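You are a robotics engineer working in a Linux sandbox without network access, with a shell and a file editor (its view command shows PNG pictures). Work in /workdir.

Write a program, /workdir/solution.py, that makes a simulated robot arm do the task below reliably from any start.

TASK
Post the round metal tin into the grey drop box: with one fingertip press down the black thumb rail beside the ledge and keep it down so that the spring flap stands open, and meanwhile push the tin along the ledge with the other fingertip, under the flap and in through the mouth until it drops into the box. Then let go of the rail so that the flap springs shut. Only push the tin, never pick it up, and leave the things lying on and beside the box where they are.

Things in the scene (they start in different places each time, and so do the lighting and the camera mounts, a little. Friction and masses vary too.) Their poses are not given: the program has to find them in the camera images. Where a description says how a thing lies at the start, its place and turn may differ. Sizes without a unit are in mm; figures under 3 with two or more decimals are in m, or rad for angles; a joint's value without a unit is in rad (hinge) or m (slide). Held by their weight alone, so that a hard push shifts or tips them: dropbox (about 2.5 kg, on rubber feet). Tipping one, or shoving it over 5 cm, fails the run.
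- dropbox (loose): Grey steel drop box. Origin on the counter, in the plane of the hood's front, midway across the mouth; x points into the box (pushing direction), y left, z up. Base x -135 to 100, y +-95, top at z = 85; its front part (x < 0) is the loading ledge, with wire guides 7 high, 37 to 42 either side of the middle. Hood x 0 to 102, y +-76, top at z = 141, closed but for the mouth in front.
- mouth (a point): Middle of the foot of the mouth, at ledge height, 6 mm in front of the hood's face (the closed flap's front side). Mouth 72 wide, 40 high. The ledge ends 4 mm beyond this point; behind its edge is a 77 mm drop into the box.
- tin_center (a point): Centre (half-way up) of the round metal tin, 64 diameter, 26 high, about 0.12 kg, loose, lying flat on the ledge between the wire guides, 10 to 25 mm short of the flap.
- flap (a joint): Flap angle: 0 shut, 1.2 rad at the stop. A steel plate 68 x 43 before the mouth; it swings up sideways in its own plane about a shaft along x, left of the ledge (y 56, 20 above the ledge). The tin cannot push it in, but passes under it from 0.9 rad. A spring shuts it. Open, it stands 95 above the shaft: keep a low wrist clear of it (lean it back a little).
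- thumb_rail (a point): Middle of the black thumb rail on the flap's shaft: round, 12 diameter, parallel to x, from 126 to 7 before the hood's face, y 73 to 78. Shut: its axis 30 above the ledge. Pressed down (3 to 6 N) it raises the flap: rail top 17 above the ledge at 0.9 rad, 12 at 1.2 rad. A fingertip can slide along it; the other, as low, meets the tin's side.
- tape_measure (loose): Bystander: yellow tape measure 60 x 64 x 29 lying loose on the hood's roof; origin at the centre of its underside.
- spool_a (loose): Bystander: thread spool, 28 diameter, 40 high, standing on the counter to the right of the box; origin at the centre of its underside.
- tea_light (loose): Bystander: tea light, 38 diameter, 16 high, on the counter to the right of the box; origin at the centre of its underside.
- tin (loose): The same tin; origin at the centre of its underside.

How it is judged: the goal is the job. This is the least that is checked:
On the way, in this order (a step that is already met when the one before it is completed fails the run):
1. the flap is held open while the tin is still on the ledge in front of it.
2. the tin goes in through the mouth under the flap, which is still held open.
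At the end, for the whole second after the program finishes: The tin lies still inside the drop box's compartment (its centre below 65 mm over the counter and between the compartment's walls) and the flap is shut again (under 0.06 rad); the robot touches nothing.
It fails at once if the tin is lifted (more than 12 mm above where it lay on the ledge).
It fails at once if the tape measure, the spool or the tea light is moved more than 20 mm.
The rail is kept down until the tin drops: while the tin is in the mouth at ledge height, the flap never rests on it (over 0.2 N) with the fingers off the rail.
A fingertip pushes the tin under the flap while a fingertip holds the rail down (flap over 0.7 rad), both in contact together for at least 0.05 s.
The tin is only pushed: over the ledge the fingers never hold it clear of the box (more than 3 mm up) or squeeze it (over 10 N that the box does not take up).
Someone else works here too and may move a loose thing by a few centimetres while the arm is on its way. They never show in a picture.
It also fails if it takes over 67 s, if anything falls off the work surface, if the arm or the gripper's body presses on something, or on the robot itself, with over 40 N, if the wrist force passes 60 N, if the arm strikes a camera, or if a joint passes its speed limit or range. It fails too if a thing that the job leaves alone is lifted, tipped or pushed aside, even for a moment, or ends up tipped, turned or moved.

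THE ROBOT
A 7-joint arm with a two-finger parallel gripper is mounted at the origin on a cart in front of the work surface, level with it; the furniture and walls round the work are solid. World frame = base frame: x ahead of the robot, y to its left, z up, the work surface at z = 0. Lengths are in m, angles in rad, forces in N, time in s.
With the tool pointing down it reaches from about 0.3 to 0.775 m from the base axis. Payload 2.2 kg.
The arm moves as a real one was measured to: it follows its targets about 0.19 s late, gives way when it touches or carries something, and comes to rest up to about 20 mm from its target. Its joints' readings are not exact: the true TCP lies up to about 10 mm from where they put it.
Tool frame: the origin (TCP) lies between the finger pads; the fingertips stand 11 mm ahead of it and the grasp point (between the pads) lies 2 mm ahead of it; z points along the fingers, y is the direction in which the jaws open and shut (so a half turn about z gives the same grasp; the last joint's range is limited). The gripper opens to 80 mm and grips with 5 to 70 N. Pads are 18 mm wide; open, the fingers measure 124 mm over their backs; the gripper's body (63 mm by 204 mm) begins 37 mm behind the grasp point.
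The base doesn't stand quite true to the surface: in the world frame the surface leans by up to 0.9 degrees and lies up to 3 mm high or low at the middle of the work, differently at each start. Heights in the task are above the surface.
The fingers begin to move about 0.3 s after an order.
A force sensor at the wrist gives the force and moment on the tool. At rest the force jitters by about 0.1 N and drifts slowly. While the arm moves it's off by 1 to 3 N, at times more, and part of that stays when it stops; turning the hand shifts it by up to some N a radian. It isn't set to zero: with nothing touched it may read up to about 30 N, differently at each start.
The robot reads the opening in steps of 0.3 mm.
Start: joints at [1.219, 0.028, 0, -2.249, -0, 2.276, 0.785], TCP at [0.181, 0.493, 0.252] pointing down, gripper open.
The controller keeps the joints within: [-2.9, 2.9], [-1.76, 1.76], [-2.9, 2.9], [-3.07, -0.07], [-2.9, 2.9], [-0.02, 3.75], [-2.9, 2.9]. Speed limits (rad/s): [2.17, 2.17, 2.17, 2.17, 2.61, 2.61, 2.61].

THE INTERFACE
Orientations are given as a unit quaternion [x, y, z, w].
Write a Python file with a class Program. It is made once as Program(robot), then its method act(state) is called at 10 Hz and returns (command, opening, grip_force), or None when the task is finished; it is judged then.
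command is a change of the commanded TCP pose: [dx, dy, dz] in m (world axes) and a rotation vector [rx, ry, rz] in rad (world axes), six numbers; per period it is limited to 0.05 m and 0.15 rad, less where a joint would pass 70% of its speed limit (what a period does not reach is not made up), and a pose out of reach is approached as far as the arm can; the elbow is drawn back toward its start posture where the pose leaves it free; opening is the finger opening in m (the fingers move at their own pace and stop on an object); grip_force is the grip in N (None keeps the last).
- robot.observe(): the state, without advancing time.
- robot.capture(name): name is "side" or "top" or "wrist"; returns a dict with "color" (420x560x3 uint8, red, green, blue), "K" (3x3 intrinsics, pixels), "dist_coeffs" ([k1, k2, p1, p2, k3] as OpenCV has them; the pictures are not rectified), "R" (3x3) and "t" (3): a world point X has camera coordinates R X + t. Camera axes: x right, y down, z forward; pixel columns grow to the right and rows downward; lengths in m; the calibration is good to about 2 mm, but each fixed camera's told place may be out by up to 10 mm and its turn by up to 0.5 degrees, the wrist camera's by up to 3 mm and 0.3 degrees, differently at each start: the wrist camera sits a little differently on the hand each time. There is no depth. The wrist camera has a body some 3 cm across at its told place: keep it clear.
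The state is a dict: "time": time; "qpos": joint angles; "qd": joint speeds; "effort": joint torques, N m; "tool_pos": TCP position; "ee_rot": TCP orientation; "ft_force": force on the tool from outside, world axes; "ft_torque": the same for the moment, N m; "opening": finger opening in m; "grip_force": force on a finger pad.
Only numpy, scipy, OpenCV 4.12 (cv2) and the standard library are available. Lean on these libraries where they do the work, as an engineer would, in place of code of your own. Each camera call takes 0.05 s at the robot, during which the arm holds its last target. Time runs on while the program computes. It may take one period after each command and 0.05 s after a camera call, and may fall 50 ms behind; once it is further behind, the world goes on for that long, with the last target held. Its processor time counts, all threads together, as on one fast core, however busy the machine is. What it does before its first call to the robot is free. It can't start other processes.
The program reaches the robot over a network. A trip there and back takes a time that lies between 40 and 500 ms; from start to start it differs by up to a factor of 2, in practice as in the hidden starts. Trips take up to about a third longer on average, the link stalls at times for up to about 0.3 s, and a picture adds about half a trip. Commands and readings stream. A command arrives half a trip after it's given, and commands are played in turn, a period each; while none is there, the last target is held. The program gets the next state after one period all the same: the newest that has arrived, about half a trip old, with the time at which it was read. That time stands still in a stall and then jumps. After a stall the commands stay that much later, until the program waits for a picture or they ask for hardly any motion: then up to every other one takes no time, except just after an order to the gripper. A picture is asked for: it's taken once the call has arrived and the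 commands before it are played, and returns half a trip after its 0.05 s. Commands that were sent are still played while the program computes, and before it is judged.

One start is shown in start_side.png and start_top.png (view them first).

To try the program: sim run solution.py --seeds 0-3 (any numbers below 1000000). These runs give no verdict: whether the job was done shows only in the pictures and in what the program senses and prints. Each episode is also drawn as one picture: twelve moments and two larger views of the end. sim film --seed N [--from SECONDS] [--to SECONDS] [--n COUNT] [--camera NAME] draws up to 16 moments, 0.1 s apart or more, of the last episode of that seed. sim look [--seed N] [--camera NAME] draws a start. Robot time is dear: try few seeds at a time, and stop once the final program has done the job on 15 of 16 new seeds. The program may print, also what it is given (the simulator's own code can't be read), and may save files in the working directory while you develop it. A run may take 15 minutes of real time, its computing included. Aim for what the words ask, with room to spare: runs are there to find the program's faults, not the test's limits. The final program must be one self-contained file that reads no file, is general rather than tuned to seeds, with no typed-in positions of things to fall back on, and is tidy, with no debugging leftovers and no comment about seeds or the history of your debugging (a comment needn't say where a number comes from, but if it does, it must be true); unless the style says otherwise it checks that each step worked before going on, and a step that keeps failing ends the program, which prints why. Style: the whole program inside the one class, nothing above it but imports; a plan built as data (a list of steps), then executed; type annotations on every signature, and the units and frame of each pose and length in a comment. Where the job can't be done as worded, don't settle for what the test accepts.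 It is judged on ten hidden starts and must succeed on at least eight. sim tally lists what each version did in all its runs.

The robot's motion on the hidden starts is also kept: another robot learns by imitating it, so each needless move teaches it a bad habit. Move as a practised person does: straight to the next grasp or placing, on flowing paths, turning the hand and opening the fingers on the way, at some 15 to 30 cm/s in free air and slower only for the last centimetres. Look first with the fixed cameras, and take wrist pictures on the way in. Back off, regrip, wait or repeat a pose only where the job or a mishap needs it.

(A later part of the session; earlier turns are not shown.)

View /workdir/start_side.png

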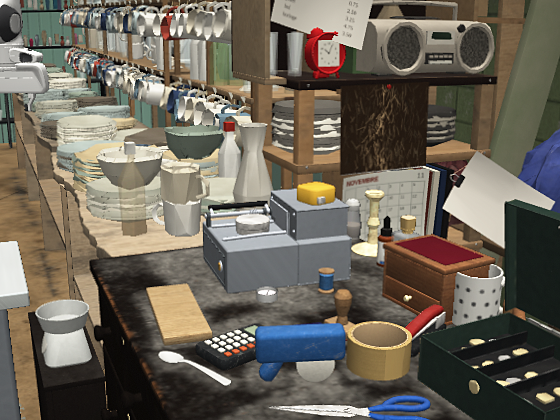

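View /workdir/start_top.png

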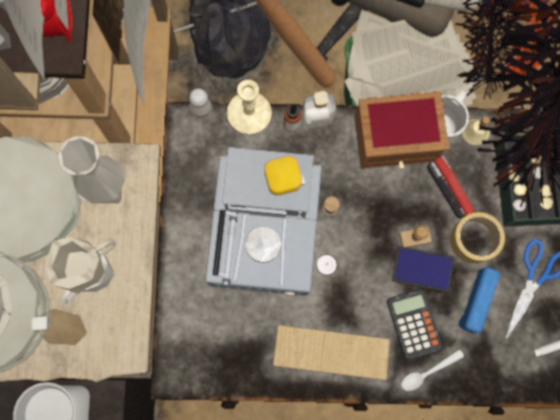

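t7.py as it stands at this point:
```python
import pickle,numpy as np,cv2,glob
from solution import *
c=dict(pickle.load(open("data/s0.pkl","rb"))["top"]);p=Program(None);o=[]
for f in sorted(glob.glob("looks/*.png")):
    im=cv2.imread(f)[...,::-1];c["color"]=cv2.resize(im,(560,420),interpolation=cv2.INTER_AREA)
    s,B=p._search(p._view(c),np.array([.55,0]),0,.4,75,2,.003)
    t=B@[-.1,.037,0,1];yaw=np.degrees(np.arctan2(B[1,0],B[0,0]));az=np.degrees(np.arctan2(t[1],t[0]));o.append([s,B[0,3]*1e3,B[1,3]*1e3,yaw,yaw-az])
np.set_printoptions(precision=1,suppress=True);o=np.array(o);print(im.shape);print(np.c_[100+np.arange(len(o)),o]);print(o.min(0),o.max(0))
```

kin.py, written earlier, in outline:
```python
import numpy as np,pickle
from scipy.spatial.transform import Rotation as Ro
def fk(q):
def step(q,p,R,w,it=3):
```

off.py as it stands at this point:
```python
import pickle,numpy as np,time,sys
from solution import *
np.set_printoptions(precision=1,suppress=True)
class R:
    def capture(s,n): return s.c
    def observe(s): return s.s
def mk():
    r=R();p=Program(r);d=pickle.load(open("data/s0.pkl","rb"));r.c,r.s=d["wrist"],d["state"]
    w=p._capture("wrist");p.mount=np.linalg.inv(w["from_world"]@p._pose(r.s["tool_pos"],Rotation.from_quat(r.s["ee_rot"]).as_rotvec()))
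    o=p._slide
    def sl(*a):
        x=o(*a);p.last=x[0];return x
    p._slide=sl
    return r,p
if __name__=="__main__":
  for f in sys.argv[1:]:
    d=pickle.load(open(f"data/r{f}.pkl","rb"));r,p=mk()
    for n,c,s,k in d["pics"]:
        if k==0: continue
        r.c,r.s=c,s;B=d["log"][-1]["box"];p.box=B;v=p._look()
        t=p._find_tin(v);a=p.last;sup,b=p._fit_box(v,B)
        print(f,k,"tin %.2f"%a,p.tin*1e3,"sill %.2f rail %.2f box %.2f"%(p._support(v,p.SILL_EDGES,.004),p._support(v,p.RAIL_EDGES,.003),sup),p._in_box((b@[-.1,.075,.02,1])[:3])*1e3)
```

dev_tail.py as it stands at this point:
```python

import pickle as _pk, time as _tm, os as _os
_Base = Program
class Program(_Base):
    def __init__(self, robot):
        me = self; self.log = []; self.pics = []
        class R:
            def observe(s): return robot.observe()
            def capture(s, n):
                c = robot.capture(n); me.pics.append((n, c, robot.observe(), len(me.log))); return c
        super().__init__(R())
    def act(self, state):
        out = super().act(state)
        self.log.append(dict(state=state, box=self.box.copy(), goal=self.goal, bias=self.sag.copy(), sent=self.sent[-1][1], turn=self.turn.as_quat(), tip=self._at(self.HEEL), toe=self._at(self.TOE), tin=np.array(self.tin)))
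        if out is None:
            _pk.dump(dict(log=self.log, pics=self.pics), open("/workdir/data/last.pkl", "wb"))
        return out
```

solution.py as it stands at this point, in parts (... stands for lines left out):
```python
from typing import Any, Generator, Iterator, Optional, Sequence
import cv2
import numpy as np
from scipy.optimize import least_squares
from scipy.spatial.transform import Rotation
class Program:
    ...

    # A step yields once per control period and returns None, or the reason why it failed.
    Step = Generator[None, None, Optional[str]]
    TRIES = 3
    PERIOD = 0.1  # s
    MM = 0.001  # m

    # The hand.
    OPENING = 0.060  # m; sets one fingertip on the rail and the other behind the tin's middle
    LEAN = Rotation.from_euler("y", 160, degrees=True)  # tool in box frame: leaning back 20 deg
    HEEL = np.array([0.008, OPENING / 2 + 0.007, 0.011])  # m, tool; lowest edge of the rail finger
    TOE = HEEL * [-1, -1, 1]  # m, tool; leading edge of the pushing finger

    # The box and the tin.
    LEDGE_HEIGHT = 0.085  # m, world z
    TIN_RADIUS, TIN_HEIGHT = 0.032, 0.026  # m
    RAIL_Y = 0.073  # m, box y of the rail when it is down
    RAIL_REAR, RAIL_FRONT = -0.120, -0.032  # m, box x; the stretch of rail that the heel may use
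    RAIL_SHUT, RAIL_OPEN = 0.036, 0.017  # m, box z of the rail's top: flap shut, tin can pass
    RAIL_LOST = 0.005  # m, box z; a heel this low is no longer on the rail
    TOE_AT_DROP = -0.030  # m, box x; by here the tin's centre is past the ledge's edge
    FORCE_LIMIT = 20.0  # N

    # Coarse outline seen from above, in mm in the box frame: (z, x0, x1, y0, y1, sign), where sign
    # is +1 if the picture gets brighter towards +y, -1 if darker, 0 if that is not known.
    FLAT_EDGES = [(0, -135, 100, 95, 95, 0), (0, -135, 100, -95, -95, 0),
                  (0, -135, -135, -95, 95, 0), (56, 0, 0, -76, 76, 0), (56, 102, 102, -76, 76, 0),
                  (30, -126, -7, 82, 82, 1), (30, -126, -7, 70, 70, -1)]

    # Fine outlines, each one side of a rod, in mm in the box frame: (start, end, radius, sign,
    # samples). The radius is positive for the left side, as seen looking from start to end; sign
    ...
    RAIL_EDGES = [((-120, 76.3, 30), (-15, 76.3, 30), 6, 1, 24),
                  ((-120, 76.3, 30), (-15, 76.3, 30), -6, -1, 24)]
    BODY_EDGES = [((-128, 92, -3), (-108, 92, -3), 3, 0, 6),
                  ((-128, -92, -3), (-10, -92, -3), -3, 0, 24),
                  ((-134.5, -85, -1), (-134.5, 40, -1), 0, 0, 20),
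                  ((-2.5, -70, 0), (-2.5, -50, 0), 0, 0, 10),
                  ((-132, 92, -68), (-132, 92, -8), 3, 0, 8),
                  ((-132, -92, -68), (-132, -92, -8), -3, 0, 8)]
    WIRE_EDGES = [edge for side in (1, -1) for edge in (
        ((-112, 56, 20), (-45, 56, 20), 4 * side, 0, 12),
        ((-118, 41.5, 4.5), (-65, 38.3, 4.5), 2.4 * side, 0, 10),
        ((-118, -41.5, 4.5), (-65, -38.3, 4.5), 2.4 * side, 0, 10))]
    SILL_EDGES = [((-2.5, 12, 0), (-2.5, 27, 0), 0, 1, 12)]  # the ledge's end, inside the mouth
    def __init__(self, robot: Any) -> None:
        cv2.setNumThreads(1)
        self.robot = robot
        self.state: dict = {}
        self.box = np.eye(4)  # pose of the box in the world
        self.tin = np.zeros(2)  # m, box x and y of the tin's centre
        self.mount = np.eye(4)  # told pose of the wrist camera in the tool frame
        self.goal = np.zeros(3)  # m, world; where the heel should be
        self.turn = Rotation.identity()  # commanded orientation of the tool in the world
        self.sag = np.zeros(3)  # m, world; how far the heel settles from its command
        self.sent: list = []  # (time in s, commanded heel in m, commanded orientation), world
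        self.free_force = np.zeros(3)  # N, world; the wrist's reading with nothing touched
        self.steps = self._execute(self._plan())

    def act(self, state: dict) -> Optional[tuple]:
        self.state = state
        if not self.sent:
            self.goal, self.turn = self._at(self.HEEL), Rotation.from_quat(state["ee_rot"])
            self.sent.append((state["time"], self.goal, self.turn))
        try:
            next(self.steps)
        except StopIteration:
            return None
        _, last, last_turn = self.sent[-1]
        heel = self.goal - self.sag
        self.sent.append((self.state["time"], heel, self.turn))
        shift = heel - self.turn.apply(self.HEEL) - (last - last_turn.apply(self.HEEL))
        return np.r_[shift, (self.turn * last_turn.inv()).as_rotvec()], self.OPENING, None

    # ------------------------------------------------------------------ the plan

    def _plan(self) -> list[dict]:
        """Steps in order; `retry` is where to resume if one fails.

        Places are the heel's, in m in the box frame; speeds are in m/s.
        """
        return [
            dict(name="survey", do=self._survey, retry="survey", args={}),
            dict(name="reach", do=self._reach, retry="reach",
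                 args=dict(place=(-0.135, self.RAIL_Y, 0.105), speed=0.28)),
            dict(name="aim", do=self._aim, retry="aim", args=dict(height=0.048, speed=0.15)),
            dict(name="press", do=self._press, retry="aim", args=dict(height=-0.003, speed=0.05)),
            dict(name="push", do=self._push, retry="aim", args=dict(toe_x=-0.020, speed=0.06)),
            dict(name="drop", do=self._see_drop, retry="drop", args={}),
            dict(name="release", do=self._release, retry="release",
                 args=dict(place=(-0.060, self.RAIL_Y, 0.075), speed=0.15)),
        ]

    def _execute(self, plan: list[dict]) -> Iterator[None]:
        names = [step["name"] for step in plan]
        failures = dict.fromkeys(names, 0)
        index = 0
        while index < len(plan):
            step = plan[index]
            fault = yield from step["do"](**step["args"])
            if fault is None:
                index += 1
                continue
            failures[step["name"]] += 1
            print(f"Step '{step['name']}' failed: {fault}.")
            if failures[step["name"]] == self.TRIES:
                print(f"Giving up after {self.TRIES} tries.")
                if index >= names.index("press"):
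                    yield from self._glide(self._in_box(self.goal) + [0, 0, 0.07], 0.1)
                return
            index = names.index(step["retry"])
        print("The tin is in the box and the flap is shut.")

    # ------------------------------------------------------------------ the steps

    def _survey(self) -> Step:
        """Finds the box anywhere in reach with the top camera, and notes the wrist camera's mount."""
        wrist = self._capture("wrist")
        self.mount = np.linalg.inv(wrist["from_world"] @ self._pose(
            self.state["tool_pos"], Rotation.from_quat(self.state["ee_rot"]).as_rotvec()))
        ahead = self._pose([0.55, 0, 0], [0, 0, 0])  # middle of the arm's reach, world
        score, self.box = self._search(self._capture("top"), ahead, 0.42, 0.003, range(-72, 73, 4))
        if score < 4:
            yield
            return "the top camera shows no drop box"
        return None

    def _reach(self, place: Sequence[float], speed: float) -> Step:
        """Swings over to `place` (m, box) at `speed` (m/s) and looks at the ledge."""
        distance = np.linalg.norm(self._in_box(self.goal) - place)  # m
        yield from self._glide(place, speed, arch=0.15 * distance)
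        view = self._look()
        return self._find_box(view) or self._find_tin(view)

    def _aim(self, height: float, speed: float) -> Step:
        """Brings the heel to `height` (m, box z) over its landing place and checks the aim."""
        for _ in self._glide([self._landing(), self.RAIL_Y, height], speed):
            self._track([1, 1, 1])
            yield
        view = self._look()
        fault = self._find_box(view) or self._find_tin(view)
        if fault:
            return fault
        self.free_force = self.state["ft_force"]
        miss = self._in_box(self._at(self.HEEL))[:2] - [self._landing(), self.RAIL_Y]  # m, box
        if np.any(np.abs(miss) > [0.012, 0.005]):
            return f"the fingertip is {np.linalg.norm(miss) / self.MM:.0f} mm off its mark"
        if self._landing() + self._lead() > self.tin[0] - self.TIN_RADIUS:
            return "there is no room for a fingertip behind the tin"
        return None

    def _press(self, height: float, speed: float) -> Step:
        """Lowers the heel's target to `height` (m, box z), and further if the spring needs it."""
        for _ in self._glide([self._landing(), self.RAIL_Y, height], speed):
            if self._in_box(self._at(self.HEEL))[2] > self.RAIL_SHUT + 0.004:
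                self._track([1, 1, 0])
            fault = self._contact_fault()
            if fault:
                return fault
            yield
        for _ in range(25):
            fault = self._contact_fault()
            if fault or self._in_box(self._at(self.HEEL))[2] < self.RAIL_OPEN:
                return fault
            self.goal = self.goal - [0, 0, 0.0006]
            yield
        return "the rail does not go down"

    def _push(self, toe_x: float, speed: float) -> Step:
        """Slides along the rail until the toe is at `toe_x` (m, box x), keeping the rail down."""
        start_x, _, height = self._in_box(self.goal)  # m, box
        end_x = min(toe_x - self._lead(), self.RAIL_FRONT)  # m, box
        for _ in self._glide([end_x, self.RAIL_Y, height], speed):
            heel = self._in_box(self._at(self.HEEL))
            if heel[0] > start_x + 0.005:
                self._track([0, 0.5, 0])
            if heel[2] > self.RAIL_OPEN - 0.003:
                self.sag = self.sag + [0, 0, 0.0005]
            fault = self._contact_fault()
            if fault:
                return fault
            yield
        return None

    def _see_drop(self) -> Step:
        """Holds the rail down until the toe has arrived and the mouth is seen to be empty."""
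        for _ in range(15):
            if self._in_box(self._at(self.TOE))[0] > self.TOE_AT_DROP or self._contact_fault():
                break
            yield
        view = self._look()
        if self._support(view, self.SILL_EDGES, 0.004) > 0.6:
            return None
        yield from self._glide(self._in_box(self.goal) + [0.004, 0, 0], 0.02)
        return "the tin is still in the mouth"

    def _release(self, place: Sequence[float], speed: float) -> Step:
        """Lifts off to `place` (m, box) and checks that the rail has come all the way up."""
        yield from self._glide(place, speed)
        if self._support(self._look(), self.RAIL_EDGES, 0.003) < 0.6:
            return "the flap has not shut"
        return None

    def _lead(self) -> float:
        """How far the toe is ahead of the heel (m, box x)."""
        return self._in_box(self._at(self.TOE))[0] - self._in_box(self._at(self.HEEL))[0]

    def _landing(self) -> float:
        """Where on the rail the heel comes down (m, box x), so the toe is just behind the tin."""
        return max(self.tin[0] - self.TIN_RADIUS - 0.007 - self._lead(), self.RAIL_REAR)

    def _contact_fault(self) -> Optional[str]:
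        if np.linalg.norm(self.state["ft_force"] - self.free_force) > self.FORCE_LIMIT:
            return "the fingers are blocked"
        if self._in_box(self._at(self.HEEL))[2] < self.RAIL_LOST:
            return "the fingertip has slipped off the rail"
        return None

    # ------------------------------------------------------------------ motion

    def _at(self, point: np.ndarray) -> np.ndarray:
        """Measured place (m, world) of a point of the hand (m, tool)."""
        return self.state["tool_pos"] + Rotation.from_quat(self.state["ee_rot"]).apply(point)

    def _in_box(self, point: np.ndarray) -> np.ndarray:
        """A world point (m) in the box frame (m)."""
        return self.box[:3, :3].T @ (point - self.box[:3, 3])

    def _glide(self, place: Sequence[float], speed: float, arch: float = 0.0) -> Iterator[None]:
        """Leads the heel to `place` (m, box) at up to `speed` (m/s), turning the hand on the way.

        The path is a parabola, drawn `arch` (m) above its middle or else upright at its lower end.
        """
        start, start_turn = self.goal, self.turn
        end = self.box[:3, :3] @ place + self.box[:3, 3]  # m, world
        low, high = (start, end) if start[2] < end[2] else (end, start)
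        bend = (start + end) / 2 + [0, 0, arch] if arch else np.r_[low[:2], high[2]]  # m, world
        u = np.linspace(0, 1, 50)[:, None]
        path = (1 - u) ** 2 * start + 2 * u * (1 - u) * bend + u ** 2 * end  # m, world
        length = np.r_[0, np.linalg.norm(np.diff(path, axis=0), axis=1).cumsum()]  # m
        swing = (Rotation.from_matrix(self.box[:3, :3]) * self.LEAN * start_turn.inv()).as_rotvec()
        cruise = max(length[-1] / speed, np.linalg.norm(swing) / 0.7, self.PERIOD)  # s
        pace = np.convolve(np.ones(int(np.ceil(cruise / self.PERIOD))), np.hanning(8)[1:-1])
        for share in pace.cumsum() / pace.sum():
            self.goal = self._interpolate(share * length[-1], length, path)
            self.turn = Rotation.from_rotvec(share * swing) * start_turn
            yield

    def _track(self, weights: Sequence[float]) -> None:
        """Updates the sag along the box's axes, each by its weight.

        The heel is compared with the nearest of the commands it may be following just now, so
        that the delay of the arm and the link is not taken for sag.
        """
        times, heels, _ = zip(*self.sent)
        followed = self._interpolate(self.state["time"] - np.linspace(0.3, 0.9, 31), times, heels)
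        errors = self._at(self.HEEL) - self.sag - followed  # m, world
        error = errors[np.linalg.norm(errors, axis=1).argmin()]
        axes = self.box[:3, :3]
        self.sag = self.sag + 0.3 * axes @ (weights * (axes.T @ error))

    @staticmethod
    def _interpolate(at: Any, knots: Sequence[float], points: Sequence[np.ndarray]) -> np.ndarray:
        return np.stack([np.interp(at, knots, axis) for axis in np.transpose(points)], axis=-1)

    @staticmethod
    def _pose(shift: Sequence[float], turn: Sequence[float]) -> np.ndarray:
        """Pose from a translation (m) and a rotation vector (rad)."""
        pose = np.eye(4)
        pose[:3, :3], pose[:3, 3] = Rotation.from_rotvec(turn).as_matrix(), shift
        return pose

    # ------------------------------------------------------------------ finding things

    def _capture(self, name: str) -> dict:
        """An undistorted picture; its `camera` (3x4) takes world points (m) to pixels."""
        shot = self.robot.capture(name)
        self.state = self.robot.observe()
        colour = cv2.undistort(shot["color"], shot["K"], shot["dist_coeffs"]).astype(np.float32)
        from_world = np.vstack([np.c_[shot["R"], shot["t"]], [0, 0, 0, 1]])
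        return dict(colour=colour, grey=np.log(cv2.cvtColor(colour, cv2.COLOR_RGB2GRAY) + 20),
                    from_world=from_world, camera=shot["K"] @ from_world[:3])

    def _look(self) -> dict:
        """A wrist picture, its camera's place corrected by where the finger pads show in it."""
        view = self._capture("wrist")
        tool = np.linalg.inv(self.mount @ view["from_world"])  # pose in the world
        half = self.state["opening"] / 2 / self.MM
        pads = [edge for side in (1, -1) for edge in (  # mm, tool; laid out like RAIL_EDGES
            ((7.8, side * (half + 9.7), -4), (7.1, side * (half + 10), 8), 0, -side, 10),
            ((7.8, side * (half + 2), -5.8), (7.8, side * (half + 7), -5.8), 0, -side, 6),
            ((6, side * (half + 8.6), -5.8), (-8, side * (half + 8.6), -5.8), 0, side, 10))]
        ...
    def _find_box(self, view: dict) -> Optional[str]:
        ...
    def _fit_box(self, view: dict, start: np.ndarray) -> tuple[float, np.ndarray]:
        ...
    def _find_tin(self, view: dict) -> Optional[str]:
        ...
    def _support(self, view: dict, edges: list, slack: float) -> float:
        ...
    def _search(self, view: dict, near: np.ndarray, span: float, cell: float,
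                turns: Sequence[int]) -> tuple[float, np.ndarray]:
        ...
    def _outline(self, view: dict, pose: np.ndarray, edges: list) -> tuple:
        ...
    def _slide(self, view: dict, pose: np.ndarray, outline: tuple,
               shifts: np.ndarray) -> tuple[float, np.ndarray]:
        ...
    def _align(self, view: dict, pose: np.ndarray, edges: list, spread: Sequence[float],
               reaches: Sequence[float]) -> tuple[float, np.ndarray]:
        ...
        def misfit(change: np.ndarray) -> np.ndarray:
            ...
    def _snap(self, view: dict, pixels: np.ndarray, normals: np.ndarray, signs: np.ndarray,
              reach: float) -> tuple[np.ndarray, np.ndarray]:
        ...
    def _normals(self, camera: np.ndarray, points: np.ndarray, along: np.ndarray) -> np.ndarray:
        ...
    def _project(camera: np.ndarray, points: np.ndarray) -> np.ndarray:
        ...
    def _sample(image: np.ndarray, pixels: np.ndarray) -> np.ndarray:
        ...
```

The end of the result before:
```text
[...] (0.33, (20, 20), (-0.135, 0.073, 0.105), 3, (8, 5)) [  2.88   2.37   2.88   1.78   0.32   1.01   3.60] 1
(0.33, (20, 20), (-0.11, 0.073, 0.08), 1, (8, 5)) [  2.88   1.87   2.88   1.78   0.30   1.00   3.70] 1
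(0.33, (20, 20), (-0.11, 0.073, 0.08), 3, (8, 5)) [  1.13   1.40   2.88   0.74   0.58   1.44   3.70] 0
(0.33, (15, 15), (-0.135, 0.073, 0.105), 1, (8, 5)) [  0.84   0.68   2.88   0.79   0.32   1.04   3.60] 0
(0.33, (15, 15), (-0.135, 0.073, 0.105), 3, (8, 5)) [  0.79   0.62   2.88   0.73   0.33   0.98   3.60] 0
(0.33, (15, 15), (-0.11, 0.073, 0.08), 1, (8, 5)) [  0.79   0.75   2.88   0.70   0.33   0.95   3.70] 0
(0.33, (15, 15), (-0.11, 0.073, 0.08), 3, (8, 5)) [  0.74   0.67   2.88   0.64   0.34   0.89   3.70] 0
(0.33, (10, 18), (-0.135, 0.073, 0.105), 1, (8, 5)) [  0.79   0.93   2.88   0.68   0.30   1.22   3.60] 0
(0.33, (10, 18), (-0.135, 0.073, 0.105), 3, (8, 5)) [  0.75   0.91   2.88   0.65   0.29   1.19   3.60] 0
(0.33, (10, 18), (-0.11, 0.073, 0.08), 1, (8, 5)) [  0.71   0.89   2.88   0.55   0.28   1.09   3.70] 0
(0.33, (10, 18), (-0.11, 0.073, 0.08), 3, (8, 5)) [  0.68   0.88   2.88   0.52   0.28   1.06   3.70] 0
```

```bash
cd /workdir; cat > scan.py <<'E'
import numpy as np,pickle
class Program:
    def __init__(s,r): s.r=r;s.g=s.run();s.pics=[]
    def act(s,st):
        s.st=st
        d=next(s.g,None)
        return None if d is None else (d,.08,None)
    def run(s):
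        for d,n in[((0,0,.012,0,0,0),10)]+[((.008,-.010,0,0,0,-.02),4)]*11:
            for i in range(n): yield np.array(d)
            for i in range(3): yield np.zeros(6)
            s.pics.append(s.r.capture("wrist"))
        pickle.dump(s.pics,open("/workdir/data/scan.pkl","wb"))
E
sim run scan.py --seeds 0; python3 - <<'E'
import pickle,numpy as np,cv2
S=pickle.load(open("data/scan.pkl","rb"));X=[]
G=[cv2.undistort(cv2.cvtColor(c["color"],cv2.COLOR_RGB2GRAY),c["K"],c["dist_coeffs"]) for c in S];P=[c["K"]@np.c_[c["R"],c["t"]] for c in S]
for i in range(1,len(S)-1):
    m=np.zeros_like(G[i]);m[:290]=1
    p=cv2.goodFeaturesToTrack(G[i],1500,.003,4,mask=m);U=[p[:,0]];ok=True
    for j in(i-1,i+1):
        q,st,_=cv2.calcOpticalFlowPyrLK(G[i],G[j],p,None,winSize=(15,15),maxLevel=4);U.append(q[:,0]);ok=ok&(st[:,0]>0)
    x=cv2.triangulatePoints(P[i-1],P[i+1],U[1].T,U[2].T);x=x/x[3]
    for k,u in zip((i,i-1,i+1),U):
        r=P[k]@x;ok&=(np.linalg.norm((r[:2]/r[2]).T-u,axis=1)<1)&(r[2]>0)
    X.append(x[:3].T[ok])
X=np.vstack(X);print(len(X));ys=np.arange(.65,-.05,-.05)
print("x\\y  "+" ".join("%5.2f"%y for y in ys))
for x in np.arange(.75,.2,-.05):
    r=[]
    for y in ys:
        z=np.sort(X[(abs(X[:,0]-x)<.025)&(abs(X[:,1]-y)<.025),2]);r.append("%5.2f"%z[-2] if len(z)>2 else "    .")
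    print("%.2f "%x+" ".join(r))
cv2.imwrite("v.png",np.vstack([np.hstack([S[i]["color"][...,::-1] for i in r]) for r in((0,2,4),(6,8,11))]))
E
```

View /workdir/v.png

```text
seed 0: ran (17.18 s)
  peaks (forces smoothed over 0.04 s; joint_speed as a share of its limit): {'wrist_N': 1.13, 'joint_speed': 0.13}
seed 0 drawn, picture: /workdir/pics/film_18_0.png
1 run
4554
x\y   0.65  0.60  0.55  0.50  0.45  0.40  0.35  0.30  0.25  0.20  0.15  0.10  0.05 -0.00
0.75     .     .     .     .     .     .     .     .     .     .     .     .     .     .
0.70     .     .     .     .     .     .     .     .     .     .     .     .     .     .
0.65     .     .     .     .     .     .     .     .     .     .     .  0.10     .     .
0.60     .     .     .     .     .     .     .     .     .     .     .  0.01     .     .
0.55     .     .     .     .     .     .     .     .     .  0.09  0.02     .     .     .
0.50     .     .     .     .     .  0.05  0.08  0.12     .  0.16  0.08  0.16     .     .
0.45     .     .     .     .     .  0.08     .  0.09  0.11     .  0.08  0.17     .     .
0.40     .     . -0.83     .  0.01  0.06  0.14  0.15     .  0.15  0.22  0.21     .  0.00
0.35     . -0.80 -0.78     .  0.00  0.01  0.08  0.15  0.10  0.10  0.01  0.01  0.01  0.01
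0.30 -0.85 -0.80 -0.79     .     .     .     .     . -0.28     .     .     .     .     .
0.25     . -0.78 -0.78     .     .     .     .     . -0.26 -0.19     .     .     .     .
```

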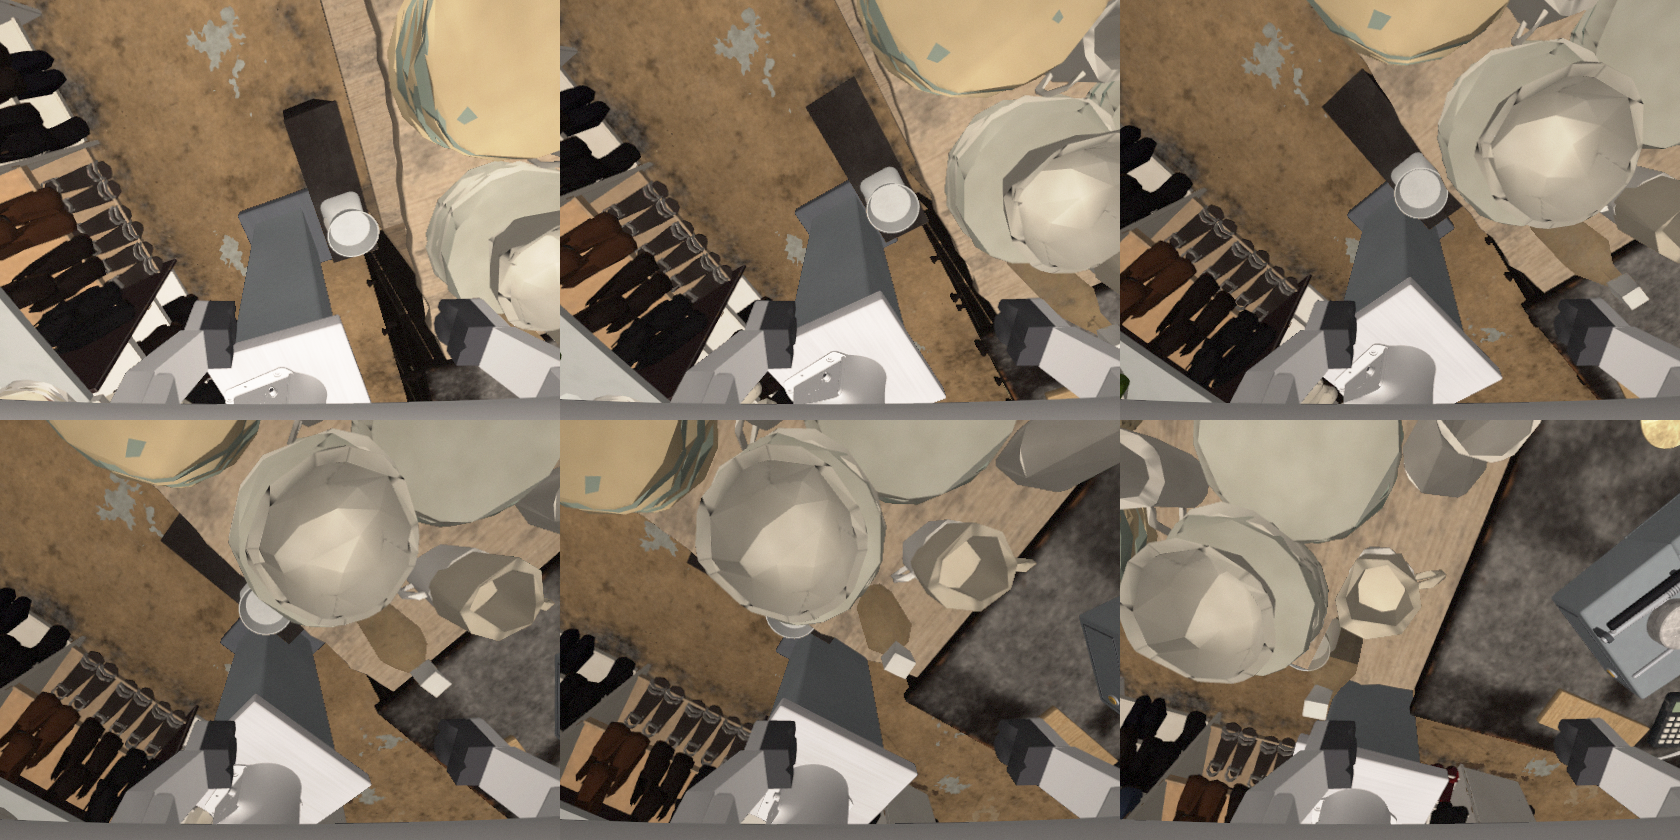

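```bash
cd /workdir; cat >> t7.py <<'E'
np.save("boxes.npy",o[:,1:4]*[1e-3,1e-3,1])
E
python3 t7.py >/dev/null; cat > pathsim.py <<'E'
from kin import *
import itertools,sys
from multiprocessing import Pool
H=np.array([.008,.037,.011])
BOX=list(np.load("boxes.npy"))+[(.63,-.26,2),(.53,-.17,-3),(.55,-.27,-5),(.54,-.13,-10)]
def pace(L,v,sw):
    c=max(L/v,sw/.7,.1);p=np.convolve(np.ones(int(np.ceil(c/.1))),np.hanning(8)[1:-1]);return p.cumsum()/p.sum()
def run(box,bow,lean,look,skew,g):
    x,y,yaw=box;B=Ro.from_euler("z",yaw,degrees=True);W=lambda p:B.apply(p)+[x,y,.085]
    T,_=fk(Q0);R0=Ro.from_matrix(T[:3,:3]);p0=T[:3,3]+R0.apply(H);q=Q0;Q=[q];w=g*np.array([0,0,1,0,1,0,0])
    az=np.degrees(np.arctan2(y,x));sk=-np.clip(yaw-az-skew[0],0,skew[1]);ks=[];cl=1
    for n,(pl,v) in enumerate([(look,.28),((-.105,.073,.048),.15),((-.105,.073,.005),.05),((-.04,.073,.005),.06)]):
        Rd=B*Ro.from_euler("z",sk,degrees=True)*Ro.from_euler("y",180-lean[n],degrees=True)
        p1=W(pl);mid=(p0+p1)/2
        bend=mid+[0,0,.13]+bow*np.r_[mid[:2]/np.linalg.norm(mid[:2]),0] if n==0 else np.r_[p1[:2],p0[2]]
        u=np.linspace(0,1,50)[:,None];P=(1-u)**2*p0+2*u*(1-u)*bend+u*u*p1;L=np.r_[0,np.linalg.norm(np.diff(P,axis=0),axis=1).cumsum()]
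        sw=(Rd*R0.inv()).as_rotvec()
        for s in pace(L[-1],v,np.linalg.norm(sw)):
            p=np.array([np.interp(s*L[-1],L,a) for a in P.T]);R=Ro.from_rotvec(s*sw)*R0
            q=step(q,p-R.apply(H),R.as_matrix(),w);Q.append(q)
            if .03<p[1]<.2: cl=min(cl,p[2])
        ks.append(len(Q)-1);p0=p1;R0=Rd
    Q=np.array(Q);V=abs(np.diff(Q,axis=0))/.1/VM
    return [abs(Q[:,2]).max(),V.max(),-Q[:,6].min(),abs(Q[ks[1],2]),abs(Q[ks[2],4]-Q[ks[1],4]),abs(Q[ks[2],0]-Q[ks[1],0]),abs(Q[ks[3],0]-Q[ks[2],0]),ks[0]/10,-cl,-Q[ks[1],1]]
def ev(a):
    r=np.array([run(b,*a,.055) for b in BOX]);return a,r.max(0),np.median(r,0)[:7],(r[:,2]>2.87).sum()
if __name__=="__main__":
    A=list(itertools.product((.25,.35),((5,5,5,15),(8,8,8,15),(10,10,10,15),(12,12,12,15),(15,)*4),((-.12,.073,.095),),((0,0),(12,6))))
    print(len(BOX),"maxq3 speed -q7 q3hover dq5 dq1 dq1push T clear -q2")
    for a,m,e,f in Pool(4).imap(ev,A): print(a[:2],a[3],m,e,f)
E
OMP_NUM_THREADS=1 python3 pathsim.py
```

```text
Traceback (most recent call last):
  File "/workdir/t7.py", line 6, in <module>
    s,B=p._search(p._view(c),np.array([.55,0]),0,.4,75,2,.003)
                  ^^^^^^^
AttributeError: 'Program' object has no attribute '_view'
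Traceback (most recent call last):
  File "/workdir/pathsim.py", line 5, in <module>
    BOX=list(np.load("boxes.npy"))+[(.63,-.26,2),(.53,-.17,-3),(.55,-.27,-5),(.54,-.13,-10)]
             ~~~~~~~^^^^^^^^^^^^^
FileNotFoundError: [Errno 2] No such file or directory: 'boxes.npy'
```

```bash
cd /workdir; cat > t7.py <<'E'
import glob,cv2
from off import *
r,p=mk();c=dict(pickle.load(open("data/s0.pkl","rb"))["top"]);o=[]
for f in sorted(glob.glob("looks/*.png")):
    c["color"]=cv2.imread(f)[...,::-1].copy();r.c=c
    s,B=p._search(p._capture("top"),p._pose([.55,0,0],[0,0,0]),.42,.003,range(-72,73,4))
    o.append([s,B[0,3],B[1,3],np.degrees(np.arctan2(B[1,0],B[0,0]))])
o=np.array(o);print(np.sort(o[:,0]));np.save("boxes.npy",o[:,1:])
E
python3 t7.py; OMP_NUM_THREADS=1 python3 pathsim.py
```

```text
[4.5 4.6 4.6 4.8 4.8 4.9 5.  5.1 5.3 5.3 5.6 5.6 5.7 5.7 5.8 5.8 5.8 5.8
 5.9 5.9 5.9 6.  6.  6.1 6.2 6.2 6.2 6.2 6.3 6.4 6.4 6.4 6.4 6.5 6.6 6.8
 6.9 6.9 7.4 7.5]
44 maxq3 speed -q7 q3hover dq5 dq1 dq1push T clear -q2
(0.25, (5, 5, 5, 15)) (0, 0) [  0.85   0.63   2.88   0.60   0.15   0.33   0.32   3.50  -0.21  -0.05] [  0.59   0.53   2.56   0.38   0.02   0.15   0.13] 6
(0.25, (5, 5, 5, 15)) (12, 6) [  0.85   0.61   2.88   0.59   0.15   0.24   0.26   3.50  -0.21  -0.04] [  0.59   0.53   2.56   0.38   0.02   0.15   0.13] 2
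(0.25, (8, 8, 8, 15)) (0, 0) [  0.90   0.67   2.88   0.63   0.20   0.41   0.32   3.50  -0.21  -0.04] [  0.60   0.55   2.57   0.38   0.02   0.16   0.12] 6
(0.25, (8, 8, 8, 15)) (12, 6) [  0.88   0.64   2.88   0.63   0.21   0.34   0.25   3.50  -0.21  -0.03] [  0.60   0.55   2.57   0.38   0.02   0.16   0.12] 2
(0.25, (10, 10, 10, 15)) (0, 0) [  0.93   0.70   2.88   0.67   0.18   0.46   0.20   3.50  -0.21  -0.03] [  0.61   0.57   2.60   0.38   0.02   0.17   0.11] 7
(0.25, (10, 10, 10, 15)) (12, 6) [  0.91   0.67   2.88   0.65   0.26   0.41   0.22   3.50  -0.21  -0.03] [  0.61   0.57   2.60   0.38   0.02   0.17   0.11] 5
(0.25, (12, 12, 12, 15)) (0, 0) [  0.98   0.73   2.88   0.71   0.22   0.67   0.15   3.50  -0.21  -0.03] [  0.62   0.59   2.62   0.38   0.03   0.18   0.10] 8
(0.25, (12, 12, 12, 15)) (12, 6) [  0.95   0.69   2.88   0.69   0.22   0.51   0.15   3.50  -0.21  -0.02] [  0.62   0.59   2.62   0.38   0.03   0.18   0.10] 8
(0.25, (15, 15, 15, 15)) (0, 0) [  1.07   0.79   2.88   0.78   0.32   1.08   0.16   3.50  -0.21  -0.03] [  0.63   0.63   2.66   0.36   0.03   0.20   0.08] 13
(0.25, (15, 15, 15, 15)) (12, 6) [  1.01   0.76   2.88   0.77   0.29   0.93   0.14   3.50  -0.21  -0.02] [  0.63   0.63   2.66   0.37   0.03   0.20   0.08] 13
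(0.35, (5, 5, 5, 15)) (0, 0) [  0.68   0.54   2.88   0.51   0.13   0.27   0.26   3.60  -0.21  -0.04] [  0.47   0.47   2.53   0.31   0.01   0.12   0.11] 4
(0.35, (5, 5, 5, 15)) (12, 6) [  0.68   0.52   2.87   0.50   0.13   0.19   0.23   3.60  -0.21  -0.04] [  0.48   0.47   2.53   0.31   0.01   0.12   0.11] 0
(0.35, (8, 8, 8, 15)) (0, 0) [  0.71   0.58   2.88   0.54   0.19   0.35   0.27   3.60  -0.21  -0.03] [  0.48   0.49   2.55   0.32   0.02   0.13   0.10] 5
(0.35, (8, 8, 8, 15)) (12, 6) [  0.71   0.55   2.88   0.54   0.19   0.24   0.22   3.60  -0.21  -0.03] [  0.49   0.49   2.55   0.32   0.02   0.13   0.10] 2
(0.35, (10, 10, 10, 15)) (0, 0) [  0.74   0.61   2.88   0.57   0.18   0.40   0.19   3.60  -0.21  -0.03] [  0.49   0.51   2.56   0.31   0.02   0.13   0.09] 6
(0.35, (10, 10, 10, 15)) (12, 6) [  0.73   0.58   2.88   0.57   0.24   0.34   0.21   3.60  -0.21  -0.02] [  0.49   0.51   2.56   0.32   0.02   0.13   0.09] 3
(0.35, (12, 12, 12, 15)) (0, 0) [  0.77   0.65   2.88   0.61   0.20   0.57   0.13   3.60  -0.21  -0.03] [  0.50   0.53   2.58   0.31   0.02   0.14   0.08] 7
(0.35, (12, 12, 12, 15)) (12, 6) [  0.76   0.62   2.88   0.60   0.22   0.42   0.13   3.60  -0.21  -0.02] [  0.50   0.53   2.58   0.32   0.02   0.14   0.09] 7
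(0.35, (15, 15, 15, 15)) (0, 0) [  0.83   0.71   2.88   0.68   0.30   0.98   0.16   3.60  -0.21  -0.03] [  0.51   0.57   2.63   0.31   0.03   0.16   0.07] 11
(0.35, (15, 15, 15, 15)) (12, 6) [  0.81   0.67   2.88   0.67   0.26   0.83   0.13   3.60  -0.21  -0.02] [  0.51   0.57   2.63   0.31   0.03   0.16   0.06] 10
```

```bash
cd /workdir; cat > edit.py <<'E'
import re
s=open("solution.py").read()
a=s.index("    # The hand.\n");b=s.index("    # Coarse outline seen from above")
s=s[:a]+'''    # The hand.
    OPENING = 0.060  # m; sets one fingertip on the rail and the other behind the tin's middle
    HEEL = np.array([0.008, OPENING / 2 + 0.007, 0.011])  # m, tool; lowest edge of the rail finger
    TOE = np.array([-0.0115, -HEEL[1], 0.011])  # m, tool; where the other finger meets the tin
    LEAN = np.radians(6)  # rad, on the way in; more would fold the arm near its shoulder singularity
    FORCE_LIMIT = 20.0  # N; more than this means that the fingers are blocked
    PRESS_LIMIT = 7.5  # N; pressing harder than this on the rail's stop only drags the box along

    # The box and the tin.
    LEDGE_HEIGHT = 0.085  # m, world z
    TIN_RADIUS, TIN_HEIGHT = 0.032, 0.026  # m
    RAIL_Y = 0.0725  # m, box y of the rail when it is down
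    RAIL_REAR = -0.113  # m, box x; further back the heel would meet the rail's lever
    RAIL_OPEN, RAIL_DOWN = 0.017, 0.013  # m, box z of the rail's top: tin can pass, near the stop
    RAIL_LOST = 0.005  # m, box z; a heel this low is no longer on the rail
    TOE_AT_DROP = -0.030  # m, box x; by here the tin's centre is past the ledge's edge

'''+s[b:]
a=s.index("        self.goal = np.zeros(3)");b=s.index("    @staticmethod\n    def _pose(")
s=s[:a]+'''        self.goal = np.zeros(3)  # m, world; where the heel should be
        self.sag = np.zeros(3)  # m, world; how far the heel settles from its command
        self.turn = Rotation.identity()  # commanded orientation of the tool in the world
        self.sent: Optional[tuple] = None  # last commanded TCP place (m) and orientation, world
        self.free_force = np.zeros(3)  # N, world; the wrist's reading with nothing touched
        self.steps = self._execute(self._plan())

    def act(self, state: dict) -> Optional[tuple]:
        self.state = state
        if self.sent is None:
            self.goal, self.turn = self._at(self.HEEL), Rotation.from_quat(state["ee_rot"])
            self.sent = (state["tool_pos"], self.turn)
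        try:
            next(self.steps)
        except StopIteration:
            return None
        last_tcp, last_turn = self.sent
        tcp = self.goal - self.sag - self.turn.apply(self.HEEL)  # m, world
        self.sent = (tcp, self.turn)
        return np.r_[tcp - last_tcp, (self.turn * last_turn.inv()).as_rotvec()], self.OPENING, None

    # ------------------------------------------------------------------ the plan

    def _plan(self) -> list[dict]:
        """Steps in order; `retry` is where to resume if one fails.

        Places and heights are the heel's, in m in the box frame; speeds in m/s; leans in rad.
        """
        return [
            dict(name="survey", do=self._survey, retry="survey", args={}),
            dict(name="reach", do=self._reach, retry="reach",
                 args=dict(place=(-0.120, self.RAIL_Y, 0.095), speed=0.30)),
            dict(name="aim", do=self._aim, retry="reach", args=dict(height=0.050, speed=0.15)),
            dict(name="press", do=self._press, retry="reach", args=dict(height=0.003, speed=0.05)),
            dict(name="push", do=self._push, retry="reach",
                 args=dict(toe_x=-0.021, lean=np.radians(18), speed=0.06)),
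            dict(name="drop", do=self._see_drop, retry="drop", args={}),
            dict(name="release", do=self._release, retry="release",
                 args=dict(place=(-0.065, self.RAIL_Y, 0.075), speed=0.15)),
        ]

    def _execute(self, plan: list[dict]) -> Iterator[None]:
        names = [step["name"] for step in plan]
        failures = dict.fromkeys(names, 0)
        index = 0
        while index < len(plan):
            step = plan[index]
            fault = yield from step["do"](**step["args"])
            if fault is None:
                index += 1
                continue
            failures[step["name"]] += 1
            print(f"Step '{step['name']}' failed: {fault}.")
            if failures[step["name"]] == self.TRIES:
                print(f"Giving up after {self.TRIES} tries.")
                if index >= names.index("press"):
                    clear = self._in_box(self.goal) + [-0.02, 0, 0.07]  # m, box
                    yield from self._glide(clear, self.turn, 0.1)
                return
            index = names.index(step["retry"])
        print("The tin is in the box and the flap is shut.")

    # ------------------------------------------------------------------ the steps

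    def _survey(self) -> Step:
        """Finds the box with the top camera, and notes where the wrist camera is told to sit."""
        wrist = self._capture("wrist")
        self.mount = np.linalg.inv(wrist["from_world"] @ self._pose(
            self.state["tool_pos"], Rotation.from_quat(self.state["ee_rot"]).as_rotvec()))
        ahead = self._pose([0.55, 0, 0], [0, 0, 0])  # m, world; the middle of the arm's reach
        score, self.box = self._search(self._capture("top"), ahead, 0.42, 0.003, range(-72, 73, 3))
        if score < 4:
            yield
            return "the top camera shows no drop box"
        return None

    def _reach(self, place: Sequence[float], speed: float) -> Step:
        """Goes to `place` (m, box) at `speed` (m/s) and looks at the ledge."""
        yield from self._glide(place, self._hand(self.LEAN, self._wrist_skew()), speed)
        return self._take_bearings()

    def _aim(self, height: float, speed: float) -> Step:
        """Brings the heel to `height` (m, box z) over its landing place and checks the aim."""
        x, turn = self._landing()
        yield from self._glide([x, self.RAIL_Y, height], turn, speed)
        fault = self._take_bearings()
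        if fault:
            return fault
        x, _ = self._landing()
        miss = self._in_box(self.goal)[:2] - [x, self.RAIL_Y]  # m, box
        if np.any(np.abs(miss) > [0.012, 0.008]):
            return f"the fingertip is {np.linalg.norm(miss) / self.MM:.0f} mm off its mark"
        if x < self.RAIL_REAR - 0.008:
            return "there is no room for a fingertip behind the tin"
        return None

    def _press(self, height: float, speed: float) -> Step:
        """Lowers the heel's goal to `height` (m, box z), and further if the spring needs it."""
        x, turn = self._landing()
        for _ in self._glide([x, self.RAIL_Y, height], turn, speed):
            if fault := self._contact_fault():
                return fault
            yield
        for waited in range(30):  # periods
            if fault := self._contact_fault():
                return fault
            if self._in_box(self._at(self.HEEL))[2] < self.RAIL_OPEN:
                return None
            if self._load()[2] > 1.5 * self.PRESS_LIMIT:
                break
            if waited > 8:
                self._hold_rail()
            yield
        return "the rail does not go down"

    def _push(self, toe_x: float, lean: float, speed: float) -> Step:
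        """Slides along the rail until the toe is at `toe_x` (m, box x), leaning back to `lean`."""
        start_x, _, height = self._in_box(self.goal)  # m, box
        turn = self._hand(lean, min(self._wrist_skew(), np.radians(5)))
        for _ in self._glide([toe_x - self._lead(turn), self.RAIL_Y, height], turn, speed):
            if fault := self._contact_fault():
                return fault
            x, y, _ = self._in_box(self._at(self.HEEL))
            if x > start_x + 0.005:
                self.sag = self.sag + 0.03 * (y - self.RAIL_Y) * self.box[:3, 1]
                self._hold_rail()
            yield
        return None

    def _see_drop(self) -> Step:
        """Holds the rail down until the toe has arrived and the mouth is seen to be empty."""
        for waited in range(20):  # periods
            if self._in_box(self._at(self.TOE))[0] > self.TOE_AT_DROP or self._contact_fault():
                break
            if waited > 8:
                self.goal = self.goal + 0.0005 * self.box[:3, 0]
            self._hold_rail()
            yield
        if self._support(self._look(), self.SILL_EDGES, 0.004) > 0.6:
            return None
        yield from self._glide(self._in_box(self.goal) + [0.003, 0, 0], self.turn, 0.02)
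        return "the tin is still in the mouth"

    def _release(self, place: Sequence[float], speed: float) -> Step:
        """Lifts off to `place` (m, box) and checks that the rail has come all the way up."""
        yield from self._glide(place, self.turn, speed)
        if self._support(self._look(), self.RAIL_EDGES, 0.003) < 0.6:
            return "the flap has not shut"
        return None

    def _take_bearings(self) -> Optional[str]:
        """With the hand at rest in free air: finds box and tin, notes sag and idle wrist force."""
        view = self._look()
        commanded = self.goal - self.sag
        self.goal = self._at(self.HEEL)
        self.sag = self.goal - commanded
        self.free_force = self.state["ft_force"]
        return self._find_box(view) or self._find_tin(view)

    def _hold_rail(self) -> None:
        """Trims the height so that the rail is at its stop, but only lightly pressed on it."""
        if self._in_box(self._at(self.HEEL))[2] > self.RAIL_DOWN:
            self.sag = self.sag + [0, 0, 0.0004]
        elif self._load()[2] > self.PRESS_LIMIT:
            self.sag = self.sag - [0, 0, 0.0003]

    def _contact_fault(self) -> Optional[str]:
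        if np.linalg.norm(self._load()) > self.FORCE_LIMIT:
            return "the fingers are blocked"
        if self._in_box(self._at(self.HEEL))[2] < self.RAIL_LOST:
            return "the fingertip has slipped off the rail"
        return None

    # ------------------------------------------------------------------ poses and motion

    def _hand(self, lean: float, skew: float) -> Rotation:
        """Tool orientation (world): leaning back by `lean`, rail finger ahead by `skew` (rad)."""
        in_box = Rotation.from_euler("yz", [np.pi - lean, -skew])
        return Rotation.from_matrix(self.box[:3, :3]) * in_box

    def _wrist_skew(self) -> float:
        """The skew (rad) that keeps the last joint off its limit when the box is turned left."""
        turned = (np.arctan2(self.box[1, 0], self.box[0, 0])
                  - np.arctan2(self.box[1, 3], self.box[0, 3]))  # rad, from the line to the base
        return np.clip(turned - np.radians(8), 0, np.radians(18))

    def _lead(self, turn: Rotation) -> float:
        """How far (m, box x) the toe is ahead of the heel with the tool at `turn` (world)."""
        return turn.apply(self.TOE - self.HEEL) @ self.box[:3, 0]

    def _landing(self) -> tuple[float, Rotation]:
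        """Heel's box x (m) and tool orientation (world) that set the toe down behind the tin.

        If the tin lies far back, the hand is skewed so that the heel still lands on the rail.
        """
        toe_x = self.tin[0] - self.TIN_RADIUS - 0.007  # m, box
        overhang = self.RAIL_REAR - (toe_x - self._lead(self._hand(self.LEAN, 0)))  # m
        skew = np.arcsin(np.clip(overhang / (2 * self.HEEL[1]), 0, 0.4))  # rad
        turn = self._hand(self.LEAN, max(skew, self._wrist_skew()))
        return toe_x - self._lead(turn), turn

    def _at(self, point: np.ndarray) -> np.ndarray:
        """Measured place (m, world) of a point of the hand (m, tool)."""
        return self.state["tool_pos"] + Rotation.from_quat(self.state["ee_rot"]).apply(point)

    def _in_box(self, point: np.ndarray) -> np.ndarray:
        """A world point (m) in the box frame (m)."""
        return self.box[:3, :3].T @ (point - self.box[:3, 3])

    def _load(self) -> np.ndarray:
        """Contact force on the hand (N, world)."""
        return self.state["ft_force"] - self.free_force

    def _glide(self, place: Sequence[float], turn: Rotation, speed: float) -> Iterator[None]:
        """Leads the heel to `place` (m, box) at up to `speed` (m/s) and the tool to `turn` (world).

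        A short move is a parabola that is upright at its lower end. A long one arches over the
        things on the way and swings round the base, so that the arm keeps its elbow posture.
        """
        start, start_turn = self.goal, self.turn
        end = self.box[:3, :3] @ place + self.box[:3, 3]  # m, world
        distance = np.linalg.norm(end - start)  # m
        if distance > 0.3:
            middle = (start + end) / 2
            bend = middle + distance * np.r_[0.5 * middle[:2] / np.linalg.norm(middle[:2]), 0.2]
        else:
            low, high = (start, end) if start[2] < end[2] else (end, start)
            bend = np.r_[low[:2], high[2]]
        u = np.linspace(0, 1, 50)[:, None]
        path = (1 - u) ** 2 * start + 2 * u * (1 - u) * bend + u ** 2 * end  # m, world
        length = np.r_[0, np.linalg.norm(np.diff(path, axis=0), axis=1).cumsum()]  # m
        swing = (turn * start_turn.inv()).as_rotvec()  # rad, world
        cruise = max(length[-1] / speed, np.linalg.norm(swing) / 0.7, self.PERIOD)  # s
        pace = np.convolve(np.ones(int(np.ceil(cruise / self.PERIOD))), np.hanning(8)[1:-1])
        for share in pace.cumsum() / pace.sum():
            self.goal = np.array([np.interp(share * length[-1], length, axis) for axis in path.T])
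            self.turn = Rotation.from_rotvec(share * swing) * start_turn
            yield

'''+s[b:]
open("solution.py","w").write(s)
E
python3 edit.py; sed -i 's/sent=self.sent\[-1\]\[1\]/sent=self.goal-self.sag/' dev_tail.py
cat > ps2.py <<'E'
# dry run of the real motion code against the IK model
from kin import *
from solution import Program
BOX=list(np.load("boxes.npy"))+[(.63,-.26,2),(.53,-.17,-3),(.55,-.27,-5),(.54,-.13,-10)]
out=[]
for x,y,yaw in BOX:
    p=Program(None);p.box=p._pose([x,y,.085],[0,0,np.radians(yaw)]);p.tin=np.array([-.06,0]);T,_=fk(Q0);p.turn=Ro.from_matrix(T[:3,:3]);p.goal=T[:3,3]+p.turn.apply(p.HEEL)
    lx,lt=p._landing();et=p._hand(np.radians(18),min(p._wrist_skew(),np.radians(5)));q=Q0;Q=[q];ks=[]
    for pl,t,v in[((-.12,.0725,.095),p._hand(p.LEAN,p._wrist_skew()),.3),((lx,.0725,.05),lt,.15),((lx,.0725,.003),lt,.05),((-.021-p._lead(et),.0725,.003),et,.06),((-.065,.0725,.075),et,.15)]:
        for _ in p._glide(pl,t,v): q=step(q,p.goal-p.turn.apply(p.HEEL),p.turn.as_matrix(),.055*np.array([0,0,1,0,1,0,0]));Q.append(q)
        ks.append(len(Q)-1)
    Q=np.array(Q);out.append([x,y,yaw,np.degrees(p._wrist_skew()),abs(Q[:,2]).max(),(abs(np.diff(Q,axis=0))/.1/VM).max(),Q[:,6].min(),*Q[ks,6],ks[0]/10])
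out=np.array(out);print(out[np.argsort(out[:,6])][:12]);print(out.max(0))
E
python3 ps2.py
```

```text
[[  0.63  -0.26   2.00  16.43   0.49   0.51  -2.88  -2.66  -2.67  -2.65  -2.88  -2.88   3.40]
 [  0.55  -0.27  -5.00  13.15   0.71   0.54  -2.88  -2.55  -2.66  -2.70  -2.88  -2.86   3.30]
 [  0.53  -0.17  -3.00   6.78   0.71   0.51  -2.80  -2.35  -2.52  -2.66  -2.78  -2.67   3.10]
 [  0.60  -0.26  -4.00  11.33   0.54   0.51  -2.78  -2.61  -2.65  -2.65  -2.78  -2.76   3.40]
 [  0.55  -0.19  -4.00   7.04   0.70   0.55  -2.77  -2.43  -2.58  -2.67  -2.76  -2.67   3.00]
 [  0.57  -0.26  -8.00   8.26   0.62   0.53  -2.74  -2.56  -2.64  -2.66  -2.73  -2.69   3.30]
 [  0.56  -0.17  -4.00   5.04   0.64   0.53  -2.68  -2.45  -2.58  -2.64  -2.67  -2.59   3.10]
 [  0.57  -0.26 -12.00   4.51   0.61   0.53  -2.65  -2.53  -2.61  -2.64  -2.64  -2.58   3.30]
 [  0.57  -0.24 -12.00   2.93   0.61   0.54  -2.65  -2.51  -2.57  -2.61  -2.64  -2.58   3.20]
 [  0.56  -0.28 -16.00   2.40   0.62   0.53  -2.64  -2.53  -2.57  -2.59  -2.63  -2.57   3.30]
 [  0.57  -0.18  -8.00   1.34   0.59   0.54  -2.64  -2.47  -2.51  -2.56  -2.63  -2.56   3.10]
 [  0.63  -0.21  -4.00   6.10   0.45   0.53  -2.63  -2.59  -2.62  -2.61  -2.62  -2.60   3.20]]
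[  0.64  -0.13   2.00  16.43   0.71   0.55  -2.03  -2.03  -2.00  -2.00  -2.00  -1.92   3.50]
```

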